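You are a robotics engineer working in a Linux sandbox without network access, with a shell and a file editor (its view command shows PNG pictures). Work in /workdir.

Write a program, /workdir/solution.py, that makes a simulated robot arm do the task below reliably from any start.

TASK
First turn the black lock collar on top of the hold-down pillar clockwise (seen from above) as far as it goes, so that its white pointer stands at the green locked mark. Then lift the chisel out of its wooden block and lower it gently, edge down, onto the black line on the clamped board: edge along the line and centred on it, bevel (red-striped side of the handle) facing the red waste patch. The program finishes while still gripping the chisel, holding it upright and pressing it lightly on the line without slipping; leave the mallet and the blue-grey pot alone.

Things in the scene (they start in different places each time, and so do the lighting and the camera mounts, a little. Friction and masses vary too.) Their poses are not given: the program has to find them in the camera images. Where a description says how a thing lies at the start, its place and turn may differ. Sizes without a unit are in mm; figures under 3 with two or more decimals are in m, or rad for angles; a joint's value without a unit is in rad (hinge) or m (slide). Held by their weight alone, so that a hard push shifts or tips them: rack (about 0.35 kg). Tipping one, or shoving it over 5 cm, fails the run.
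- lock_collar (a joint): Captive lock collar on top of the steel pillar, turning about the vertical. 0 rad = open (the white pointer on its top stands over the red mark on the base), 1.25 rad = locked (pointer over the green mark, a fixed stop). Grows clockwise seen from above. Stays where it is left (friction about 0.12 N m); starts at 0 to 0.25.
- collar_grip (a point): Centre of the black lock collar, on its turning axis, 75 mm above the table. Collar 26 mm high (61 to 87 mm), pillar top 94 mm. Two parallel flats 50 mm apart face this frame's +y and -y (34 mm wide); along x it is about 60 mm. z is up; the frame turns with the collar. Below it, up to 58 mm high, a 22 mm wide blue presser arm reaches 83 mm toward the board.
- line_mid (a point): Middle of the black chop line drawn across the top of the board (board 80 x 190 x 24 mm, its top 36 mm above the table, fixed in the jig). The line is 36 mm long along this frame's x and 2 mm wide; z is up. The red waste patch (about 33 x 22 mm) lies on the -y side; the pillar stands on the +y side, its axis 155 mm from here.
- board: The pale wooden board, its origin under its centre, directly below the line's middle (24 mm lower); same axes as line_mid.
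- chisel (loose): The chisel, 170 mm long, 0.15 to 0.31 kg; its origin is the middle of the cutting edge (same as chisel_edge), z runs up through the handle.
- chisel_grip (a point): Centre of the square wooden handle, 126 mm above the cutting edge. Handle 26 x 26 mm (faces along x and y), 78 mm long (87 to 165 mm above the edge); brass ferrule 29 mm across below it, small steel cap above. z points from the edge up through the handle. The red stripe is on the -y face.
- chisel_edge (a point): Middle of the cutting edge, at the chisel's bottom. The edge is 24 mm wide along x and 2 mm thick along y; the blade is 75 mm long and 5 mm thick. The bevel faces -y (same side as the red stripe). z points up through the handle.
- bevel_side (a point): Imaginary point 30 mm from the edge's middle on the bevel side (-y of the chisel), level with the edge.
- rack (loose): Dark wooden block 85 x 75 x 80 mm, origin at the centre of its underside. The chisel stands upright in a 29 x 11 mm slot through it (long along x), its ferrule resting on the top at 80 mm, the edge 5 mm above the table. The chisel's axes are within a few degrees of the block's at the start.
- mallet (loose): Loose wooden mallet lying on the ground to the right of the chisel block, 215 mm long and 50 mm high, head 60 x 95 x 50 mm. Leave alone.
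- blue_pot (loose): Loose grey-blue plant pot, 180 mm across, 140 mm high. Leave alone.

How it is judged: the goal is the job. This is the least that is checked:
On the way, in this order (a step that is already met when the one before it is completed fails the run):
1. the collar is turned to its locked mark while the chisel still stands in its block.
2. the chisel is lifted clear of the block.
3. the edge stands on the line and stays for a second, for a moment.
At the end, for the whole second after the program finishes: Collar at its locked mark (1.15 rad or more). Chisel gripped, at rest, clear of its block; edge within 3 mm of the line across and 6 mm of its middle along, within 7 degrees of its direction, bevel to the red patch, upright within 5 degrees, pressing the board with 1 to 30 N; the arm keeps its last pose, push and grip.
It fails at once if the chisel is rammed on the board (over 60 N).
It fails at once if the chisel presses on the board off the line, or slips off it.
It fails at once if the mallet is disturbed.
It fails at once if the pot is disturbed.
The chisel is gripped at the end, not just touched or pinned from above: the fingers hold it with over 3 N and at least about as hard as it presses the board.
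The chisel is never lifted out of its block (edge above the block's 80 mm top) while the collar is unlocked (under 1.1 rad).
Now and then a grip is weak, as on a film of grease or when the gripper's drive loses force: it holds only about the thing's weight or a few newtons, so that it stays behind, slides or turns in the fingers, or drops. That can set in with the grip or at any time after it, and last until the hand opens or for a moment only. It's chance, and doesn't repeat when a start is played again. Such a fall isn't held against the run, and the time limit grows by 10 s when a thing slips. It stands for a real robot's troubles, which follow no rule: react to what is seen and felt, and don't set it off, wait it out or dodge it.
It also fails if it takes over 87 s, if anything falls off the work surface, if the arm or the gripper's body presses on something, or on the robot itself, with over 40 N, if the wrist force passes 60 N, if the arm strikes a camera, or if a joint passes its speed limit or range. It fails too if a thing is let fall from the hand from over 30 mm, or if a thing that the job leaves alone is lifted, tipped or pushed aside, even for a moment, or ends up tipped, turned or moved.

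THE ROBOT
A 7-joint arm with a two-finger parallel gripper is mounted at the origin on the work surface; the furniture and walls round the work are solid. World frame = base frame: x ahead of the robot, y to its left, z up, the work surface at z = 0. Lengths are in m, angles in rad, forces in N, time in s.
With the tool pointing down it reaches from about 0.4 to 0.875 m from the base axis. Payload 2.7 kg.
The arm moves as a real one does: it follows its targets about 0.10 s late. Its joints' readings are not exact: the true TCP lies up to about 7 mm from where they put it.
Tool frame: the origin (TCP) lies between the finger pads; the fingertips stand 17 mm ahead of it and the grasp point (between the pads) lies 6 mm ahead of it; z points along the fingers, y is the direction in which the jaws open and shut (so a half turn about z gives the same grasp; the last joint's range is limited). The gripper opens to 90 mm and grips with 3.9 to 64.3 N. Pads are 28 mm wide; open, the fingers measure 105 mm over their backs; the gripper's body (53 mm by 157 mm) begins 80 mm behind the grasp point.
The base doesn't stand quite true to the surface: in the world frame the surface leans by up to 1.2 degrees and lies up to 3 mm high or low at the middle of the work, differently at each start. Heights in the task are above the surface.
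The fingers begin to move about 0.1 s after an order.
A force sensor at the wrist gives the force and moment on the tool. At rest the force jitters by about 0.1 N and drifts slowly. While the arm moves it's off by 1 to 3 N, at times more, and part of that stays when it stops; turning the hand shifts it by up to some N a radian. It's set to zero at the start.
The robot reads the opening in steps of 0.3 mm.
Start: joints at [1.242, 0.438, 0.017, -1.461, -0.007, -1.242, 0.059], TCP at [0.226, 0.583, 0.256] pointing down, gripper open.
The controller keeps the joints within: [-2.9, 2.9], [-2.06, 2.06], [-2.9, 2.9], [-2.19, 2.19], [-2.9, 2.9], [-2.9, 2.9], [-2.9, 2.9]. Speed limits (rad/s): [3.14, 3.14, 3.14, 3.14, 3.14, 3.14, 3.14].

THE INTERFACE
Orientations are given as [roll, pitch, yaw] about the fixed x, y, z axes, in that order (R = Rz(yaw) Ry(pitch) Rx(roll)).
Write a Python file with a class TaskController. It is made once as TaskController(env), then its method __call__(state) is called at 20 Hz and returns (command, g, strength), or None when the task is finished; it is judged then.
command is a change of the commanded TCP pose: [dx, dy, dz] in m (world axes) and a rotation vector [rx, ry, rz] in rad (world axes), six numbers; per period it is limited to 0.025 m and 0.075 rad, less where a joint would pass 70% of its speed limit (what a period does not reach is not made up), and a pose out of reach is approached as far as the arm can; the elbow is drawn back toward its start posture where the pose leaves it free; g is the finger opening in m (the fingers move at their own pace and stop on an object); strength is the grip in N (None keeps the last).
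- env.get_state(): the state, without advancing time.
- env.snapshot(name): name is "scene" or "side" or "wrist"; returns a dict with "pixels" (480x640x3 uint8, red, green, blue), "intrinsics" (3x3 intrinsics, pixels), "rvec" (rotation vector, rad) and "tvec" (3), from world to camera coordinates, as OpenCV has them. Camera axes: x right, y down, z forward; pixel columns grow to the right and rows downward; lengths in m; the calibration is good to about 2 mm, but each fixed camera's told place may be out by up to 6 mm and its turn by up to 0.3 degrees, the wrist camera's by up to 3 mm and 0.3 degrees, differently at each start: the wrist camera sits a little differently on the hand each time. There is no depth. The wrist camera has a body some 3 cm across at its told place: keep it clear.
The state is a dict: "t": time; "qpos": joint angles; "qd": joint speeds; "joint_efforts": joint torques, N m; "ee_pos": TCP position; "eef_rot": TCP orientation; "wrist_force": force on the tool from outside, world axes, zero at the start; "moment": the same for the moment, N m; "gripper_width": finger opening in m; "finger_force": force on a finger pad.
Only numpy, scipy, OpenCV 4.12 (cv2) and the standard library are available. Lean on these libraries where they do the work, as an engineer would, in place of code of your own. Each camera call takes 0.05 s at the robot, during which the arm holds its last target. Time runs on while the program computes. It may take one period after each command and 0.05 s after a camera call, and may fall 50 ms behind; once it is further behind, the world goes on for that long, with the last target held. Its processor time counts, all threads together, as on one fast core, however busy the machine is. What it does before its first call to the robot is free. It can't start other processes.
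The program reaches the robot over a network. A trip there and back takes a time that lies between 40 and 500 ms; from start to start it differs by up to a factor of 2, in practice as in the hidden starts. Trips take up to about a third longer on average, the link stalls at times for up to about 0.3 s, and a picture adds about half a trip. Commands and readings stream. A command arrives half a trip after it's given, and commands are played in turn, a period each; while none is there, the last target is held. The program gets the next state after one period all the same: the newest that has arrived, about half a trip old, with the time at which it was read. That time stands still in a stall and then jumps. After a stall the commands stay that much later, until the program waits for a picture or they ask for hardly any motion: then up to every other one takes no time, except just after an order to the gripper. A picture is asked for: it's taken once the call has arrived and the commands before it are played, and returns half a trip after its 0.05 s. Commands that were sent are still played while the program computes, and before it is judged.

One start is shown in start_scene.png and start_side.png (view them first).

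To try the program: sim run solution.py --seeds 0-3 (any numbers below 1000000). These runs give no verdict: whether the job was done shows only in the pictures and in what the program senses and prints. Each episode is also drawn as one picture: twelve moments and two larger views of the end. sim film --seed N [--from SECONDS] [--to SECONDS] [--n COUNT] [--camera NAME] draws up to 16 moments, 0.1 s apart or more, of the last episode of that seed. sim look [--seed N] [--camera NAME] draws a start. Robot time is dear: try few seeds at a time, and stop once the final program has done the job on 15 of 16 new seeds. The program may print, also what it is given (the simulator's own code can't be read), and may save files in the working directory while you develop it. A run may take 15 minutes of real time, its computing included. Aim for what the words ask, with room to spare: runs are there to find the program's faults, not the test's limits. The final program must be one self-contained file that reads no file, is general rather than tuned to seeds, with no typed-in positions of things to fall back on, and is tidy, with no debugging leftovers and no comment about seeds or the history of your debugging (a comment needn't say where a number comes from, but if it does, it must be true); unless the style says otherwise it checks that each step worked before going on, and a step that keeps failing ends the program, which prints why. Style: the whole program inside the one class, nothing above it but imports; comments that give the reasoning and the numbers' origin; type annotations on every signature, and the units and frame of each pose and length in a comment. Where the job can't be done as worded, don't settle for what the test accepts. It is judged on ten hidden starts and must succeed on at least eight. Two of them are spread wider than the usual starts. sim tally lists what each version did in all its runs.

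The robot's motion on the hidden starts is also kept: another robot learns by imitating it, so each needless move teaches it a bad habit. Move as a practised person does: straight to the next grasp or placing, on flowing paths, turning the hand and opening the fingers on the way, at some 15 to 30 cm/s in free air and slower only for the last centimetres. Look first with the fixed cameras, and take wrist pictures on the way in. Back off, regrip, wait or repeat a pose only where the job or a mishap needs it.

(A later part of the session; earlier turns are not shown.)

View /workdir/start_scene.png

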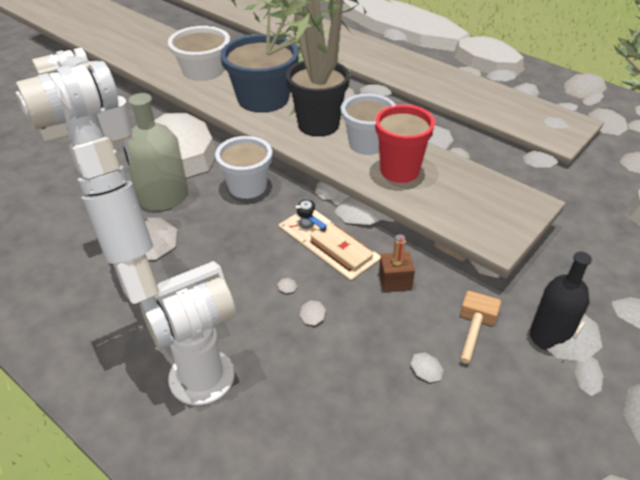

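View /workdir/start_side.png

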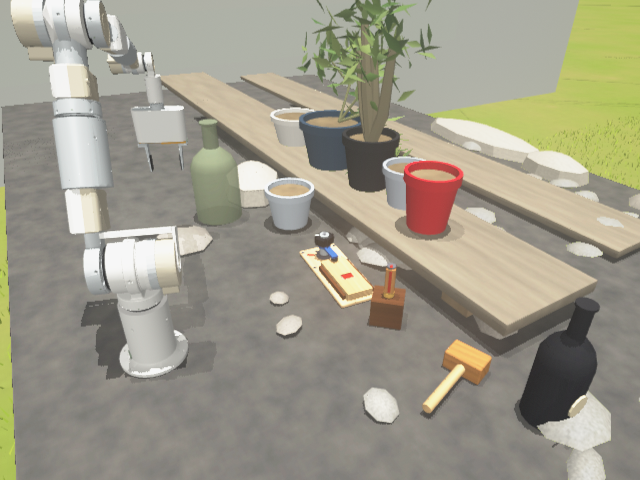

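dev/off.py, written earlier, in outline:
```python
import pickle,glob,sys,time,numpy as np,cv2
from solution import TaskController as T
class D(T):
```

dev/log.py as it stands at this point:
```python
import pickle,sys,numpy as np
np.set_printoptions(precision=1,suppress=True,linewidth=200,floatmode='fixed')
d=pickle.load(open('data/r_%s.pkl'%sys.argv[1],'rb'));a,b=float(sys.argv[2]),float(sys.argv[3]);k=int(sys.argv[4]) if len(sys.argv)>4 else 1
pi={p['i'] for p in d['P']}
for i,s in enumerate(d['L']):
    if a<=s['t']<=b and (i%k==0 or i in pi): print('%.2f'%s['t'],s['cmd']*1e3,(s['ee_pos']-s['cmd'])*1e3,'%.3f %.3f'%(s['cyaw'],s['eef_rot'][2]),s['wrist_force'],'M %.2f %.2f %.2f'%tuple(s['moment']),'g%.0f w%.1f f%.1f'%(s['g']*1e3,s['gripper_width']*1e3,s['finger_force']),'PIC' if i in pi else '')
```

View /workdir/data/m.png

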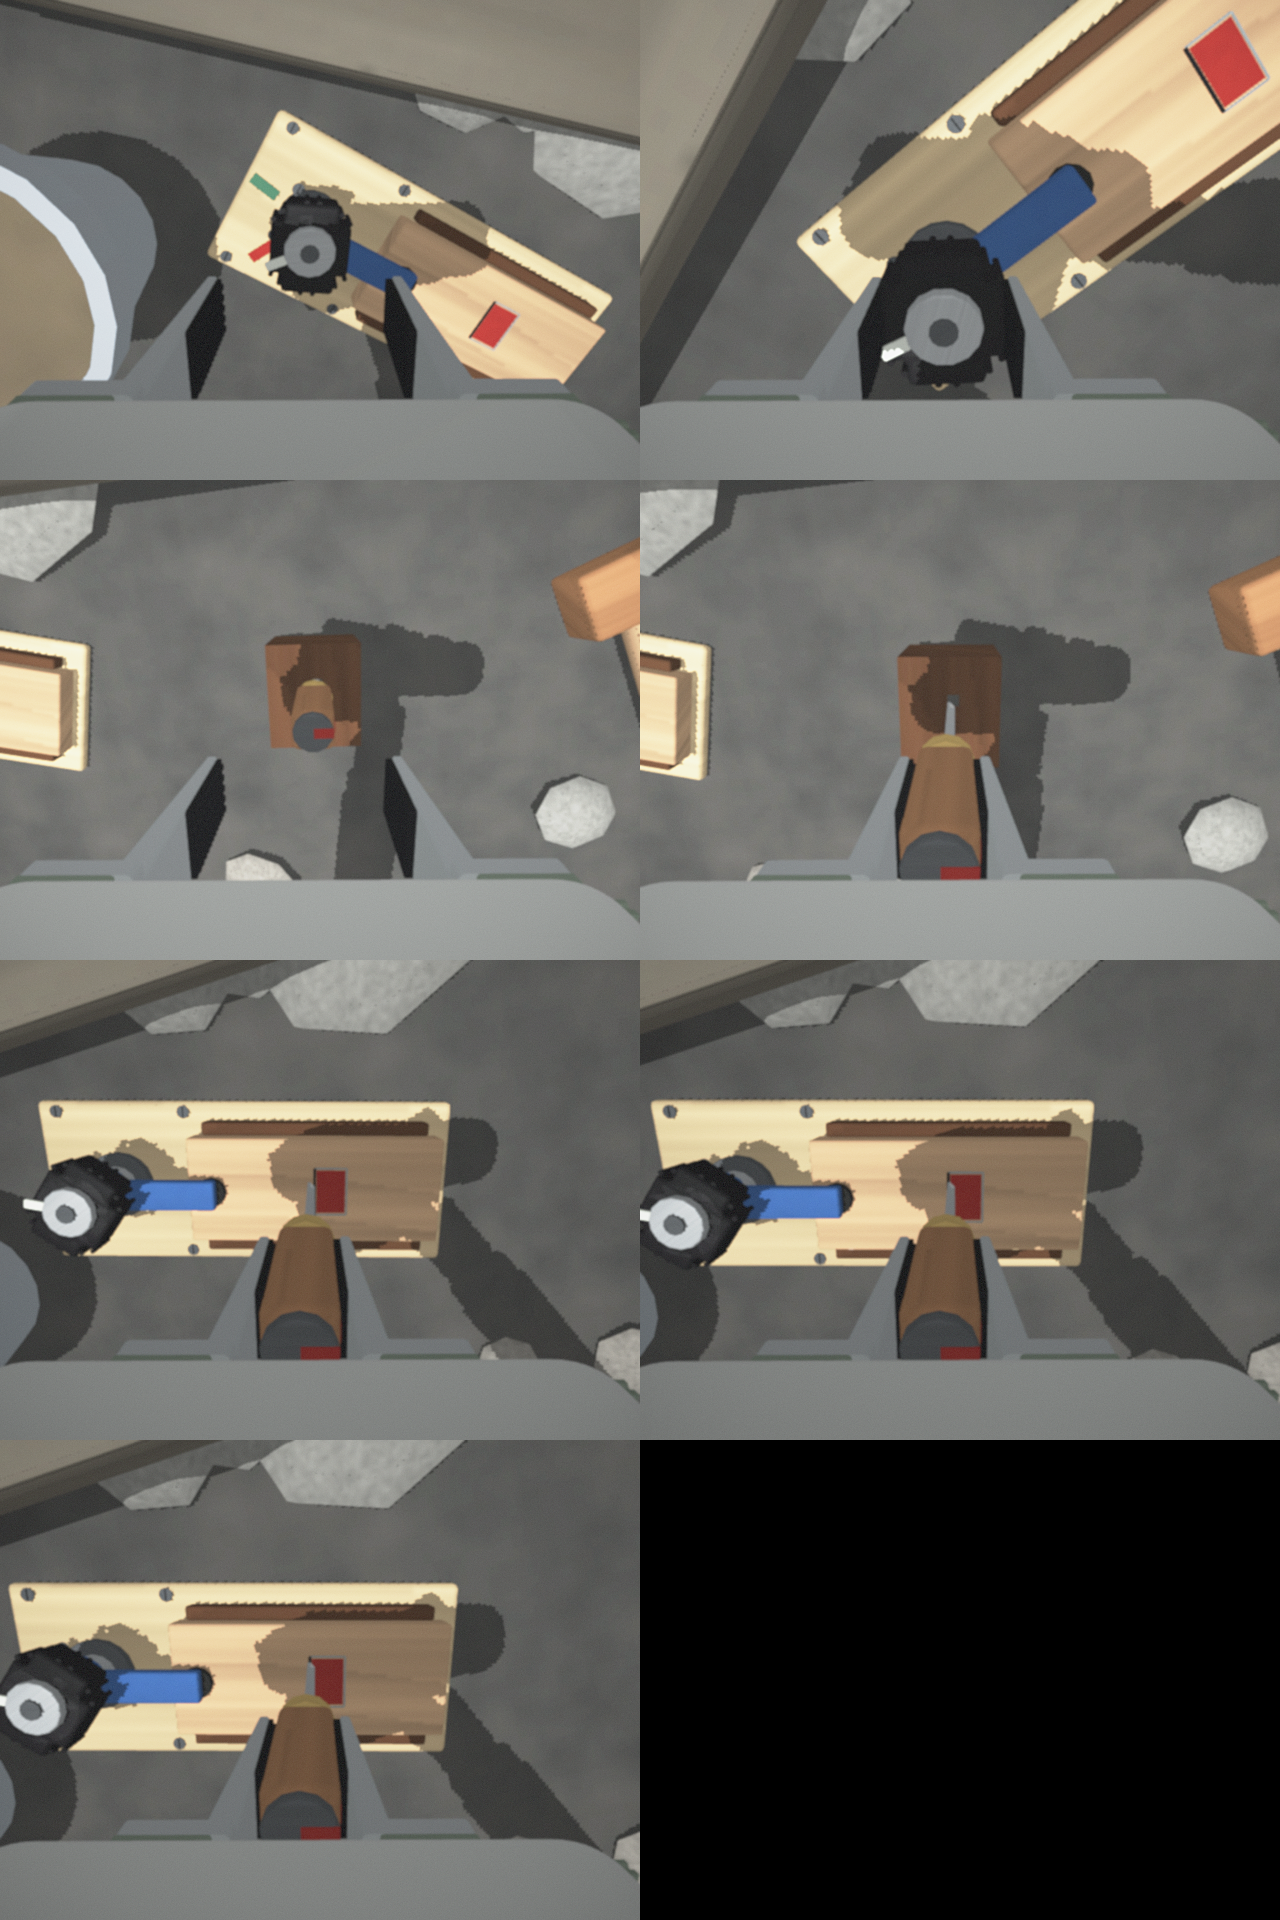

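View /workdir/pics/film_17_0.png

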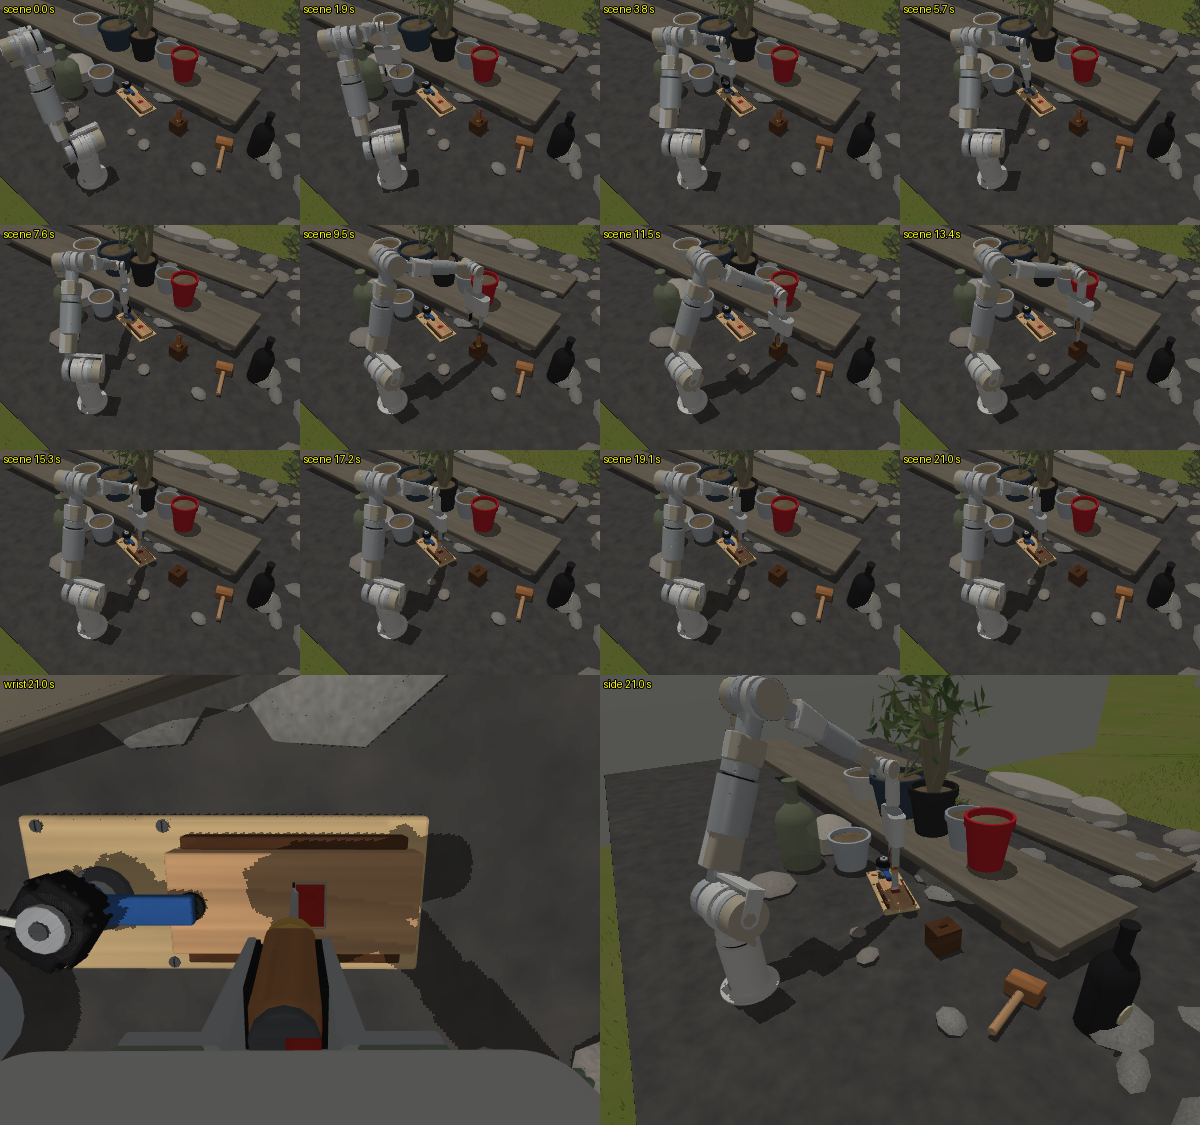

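```bash
cd /workdir; cat > dev/g.py <<'E'
import sys;sys.path.insert(0,'dev')
from off import *
from scipy.spatial.transform import Rotation as R
ims=[]
for key in ('301196','312208'):
  d=pickle.load(open('data/r_%s.pkl'%key,'rb'));c=D(None)
  v0=c._view(d['P'][2],'wrist');st=d['P'][2]['st'];Rt=R.from_euler('xyz',st['eef_rot']).as_matrix()
  RC=v0['axes']@Rt;TC=Rt.T@(v0['centre']-st['ee_pos']);print(RC,TC)
  for k in (6,-1):
    p=d['P'][k];c.mount=p['mount'];v=c._view(p,'wrist')
    Rt=v['axes'].T@RC;tcp=v['centre']+v['axes'].T@c.mount-Rt@TC
    Rm=Rt@np.diag([1,-1,-1]);o=tcp+Rt@[0,0,.12]
    pts=np.vstack([c._grid([.012],[-.0025,.0025],[0,.02,.04,.075]),c._grid([.013],[-.013,.013],[.087,.126,.165]),c._circle(0,.17,.0125,24,0)[:,:3],c._circle(0,.075,.0145,24,0)[:,:3],c._grid([-.0032,.0032],[0,-.0122],[.17])])
    z=6;im=cv2.resize(v['pixels'][205:410,250:360],None,fx=z,fy=z,interpolation=cv2.INTER_CUBIC);im=(255*(im/255)**.7).astype(np.uint8)
    for u in c._project(v,pts@Rm.T+o): cv2.circle(im,tuple(((u-[250,205]+.5)*z-.5).round().astype(int)),1,(0,255,0),-1)
    ims.append(im)
cv2.imwrite('data/m.png',np.hstack([ims[0],ims[1],ims[3]])[...,::-1])
E
python3 dev/g.py;  python3 dev/log.py 312208 15 22 3
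```

View /workdir/data/m.png

```text
[[ 0.0005  1.     -0.0005]
 [-0.9624  0.0003 -0.2717]
 [-0.2717  0.0006  0.9624]] [ 0.0796  0.0059 -0.163 ]
[[ 0.0005  1.     -0.0005]
 [-0.9624  0.0003 -0.2717]
 [-0.2717  0.0006  0.9624]] [ 0.0796  0.0059 -0.163 ]
15.12 [495.6 209.0 180.8] [ -4.1 -21.8  27.1] 0.258 0.253 [-3.5  0.3 -1.9] M 0.09 -0.02 -0.01 g0 w25.9 f40.0 
15.21 [495.6 209.0 180.6] [-0.9 -7.5 17.1] 0.258 0.255 [-3.4  0.1 -2.8] M 0.13 -0.04 -0.02 g0 w25.9 f40.0 PIC
15.50 [495.7 208.9 180.0] [1.1 3.7 3.9] 0.258 0.263 [-3.1 -0.4 -2.0] M 0.02 0.00 -0.02 g0 w25.9 f40.0 
15.65 [496.1 208.6 173.0] [ 1.3  2.3 10.7] 0.257 0.260 [-3.3 -0.6 -2.0] M -0.01 -0.00 -0.01 g0 w25.9 f40.0 
15.80 [496.5 208.2 166.0] [ 0.5  1.3 16.0] 0.257 0.258 [-3.2 -0.5 -2.1] M -0.01 0.02 -0.02 g0 w25.9 f40.0 
15.95 [496.5 208.2 165.3] [ 0.7  0.4 10.1] 0.257 0.259 [-3.0 -0.8 -1.5] M -0.02 -0.01 -0.01 g0 w25.9 f40.0 
16.09 [496.5 208.2 165.3] [ 0.1 -0.0  2.3] 0.257 0.257 [-3.7 -1.0 -2.6] M -0.02 -0.01 -0.01 g0 w25.9 f40.0 
16.25 [496.5 208.2 165.3] [-0.0 -0.0  0.5] 0.257 0.257 [-3.2 -0.6 -1.9] M -0.01 -0.00 -0.01 g0 w25.9 f40.0 
16.34 [496.5 208.2 165.0] [-0.2 -0.0  0.7] 0.257 0.257 [-3.2 -0.6 -1.8] M -0.01 0.00 -0.01 g0 w25.9 f40.0 PIC
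16.67 [496.5 208.2 164.8] [-0.9 -0.3  0.7] 0.257 0.257 [-3.3 -0.7 -2.0] M -0.03 0.01 0.00 g0 w25.9 f40.0 
16.82 [496.5 208.2 164.0] [-1.0 -0.2  1.1] 0.257 0.257 [-3.3 -0.5 -1.7] M -0.02 -0.01 -0.01 g0 w25.9 f40.0 
16.97 [496.5 208.2 163.3] [-0.9 -0.3  1.3] 0.257 0.257 [-3.1 -0.7 -1.5] M -0.02 -0.02 -0.01 g0 w25.9 f40.0 
17.11 [496.5 208.2 162.5] [-0.9 -0.2  1.4] 0.257 0.257 [-3.3 -0.6 -1.7] M -0.02 -0.01 -0.01 g0 w25.9 f40.0 
17.25 [496.5 208.2 161.8] [-0.3  0.1  1.9] 0.257 0.257 [-3.1 -0.5 -2.0] M -0.02 -0.01 -0.01 g0 w25.9 f40.0 
17.42 [496.5 208.2 161.0] [0.1 0.3 2.2] 0.257 0.257 [-3.3 -0.5 -2.0] M -0.01 0.00 -0.02 g0 w25.9 f40.0 
17.57 [496.5 208.2 160.3] [0.2 0.3 2.2] 0.257 0.257 [-3.2 -0.5 -1.8] M -0.02 0.00 -0.01 g0 w25.9 f40.0 
17.71 [496.5 208.2 159.5] [0.3 0.4 2.4] 0.257 0.257 [-3.1 -0.4 -2.0] M -0.02 -0.00 -0.00 g0 w25.9 f40.0 
17.87 [496.5 208.2 158.8] [0.5 0.5 2.4] 0.257 0.257 [-2.9 -0.4 -1.7] M -0.02 -0.01 -0.01 g0 w25.9 f40.0 
18.02 [496.5 208.2 158.0] [0.6 0.5 2.5] 0.257 0.257 [-3.3 -0.4 -1.8] M -0.01 0.00 -0.01 g0 w25.9 f40.0 
18.17 [496.5 208.2 157.3] [0.8 0.6 2.6] 0.257 0.257 [-3.3 -0.5 -1.7] M -0.01 -0.00 -0.01 g0 w25.9 f40.0 
18.32 [496.5 208.2 156.5] [0.9 0.7 2.7] 0.257 0.257 [-3.2 -0.5 -1.3] M -0.02 0.02 -0.00 g0 w25.9 f40.0 
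18.47 [496.5 208.2 156.5] [1.0 0.7 2.6] 0.257 0.257 [-4.2 -0.7  5.8] M -0.02 0.36 -0.00 g0 w25.9 f40.0 
18.60 [496.5 208.2 156.5] [1.1 0.7 2.6] 0.257 0.257 [-4.8 -0.6  8.6] M -0.03 0.52 -0.01 g0 w25.9 f40.0 
18.76 [496.5 208.2 156.5] [1.0 0.7 2.6] 0.257 0.257 [-4.4 -0.7  9.1] M 0.01 0.46 -0.01 g0 w25.9 f40.0 
18.92 [496.5 208.2 156.5] [0.9 0.6 2.6] 0.257 0.257 [-4.3 -0.5  9.8] M 0.06 0.39 -0.01 g0 w25.9 f40.0 
19.07 [496.5 208.2 156.5] [0.9 0.6 2.6] 0.257 0.257 [-4.0 -0.3 10.6] M 0.10 0.32 -0.01 g0 w25.9 f40.0 
19.21 [496.5 208.2 156.5] [0.8 0.6 2.6] 0.257 0.257 [-3.9 -0.1 11.0] M 0.14 0.26 -0.01 g0 w25.9 f40.0 
19.37 [496.5 208.2 156.5] [0.8 0.6 2.6] 0.257 0.257 [-3.7 -0.2 11.8] M 0.19 0.22 -0.01 g0 w25.9 f40.0 
19.52 [496.5 208.2 156.5] [0.8 0.6 2.6] 0.257 0.257 [-3.7 -0.2 11.5] M 0.20 0.20 -0.02 g0 w25.9 f40.0 
19.66 [496.5 208.2 156.5] [0.9 0.6 2.6] 0.257 0.257 [-4.2 -0.4 11.8] M 0.12 0.37 -0.02 g0 w25.9 f40.0 
19.82 [496.5 208.2 156.5] [0.8 0.6 2.6] 0.257 0.257 [-4.2 -0.2 11.7] M 0.11 0.38 -0.02 g0 w25.9 f40.0 
19.97 [496.5 208.2 156.5] [0.9 0.6 2.6] 0.257 0.257 [-4.1 -0.1 11.8] M 0.11 0.39 -0.02 g0 w25.9 f40.0 
20.12 [496.5 208.2 156.5] [0.9 0.6 2.6] 0.257 0.257 [-4.3 -0.2 11.9] M 0.12 0.42 -0.01 g0 w25.9 f40.0 
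20.27 [496.5 208.2 156.5] [0.9 0.6 2.6] 0.257 0.257 [-4.3 -0.2 11.8] M 0.10 0.43 -0.02 g0 w25.9 f40.0 
20.36 [496.5 208.2 156.5] [0.9 0.6 2.6] 0.257 0.257 [-4.6 -0.3 11.8] M 0.10 0.45 -0.02 g0 w25.9 f40.0 PIC
```

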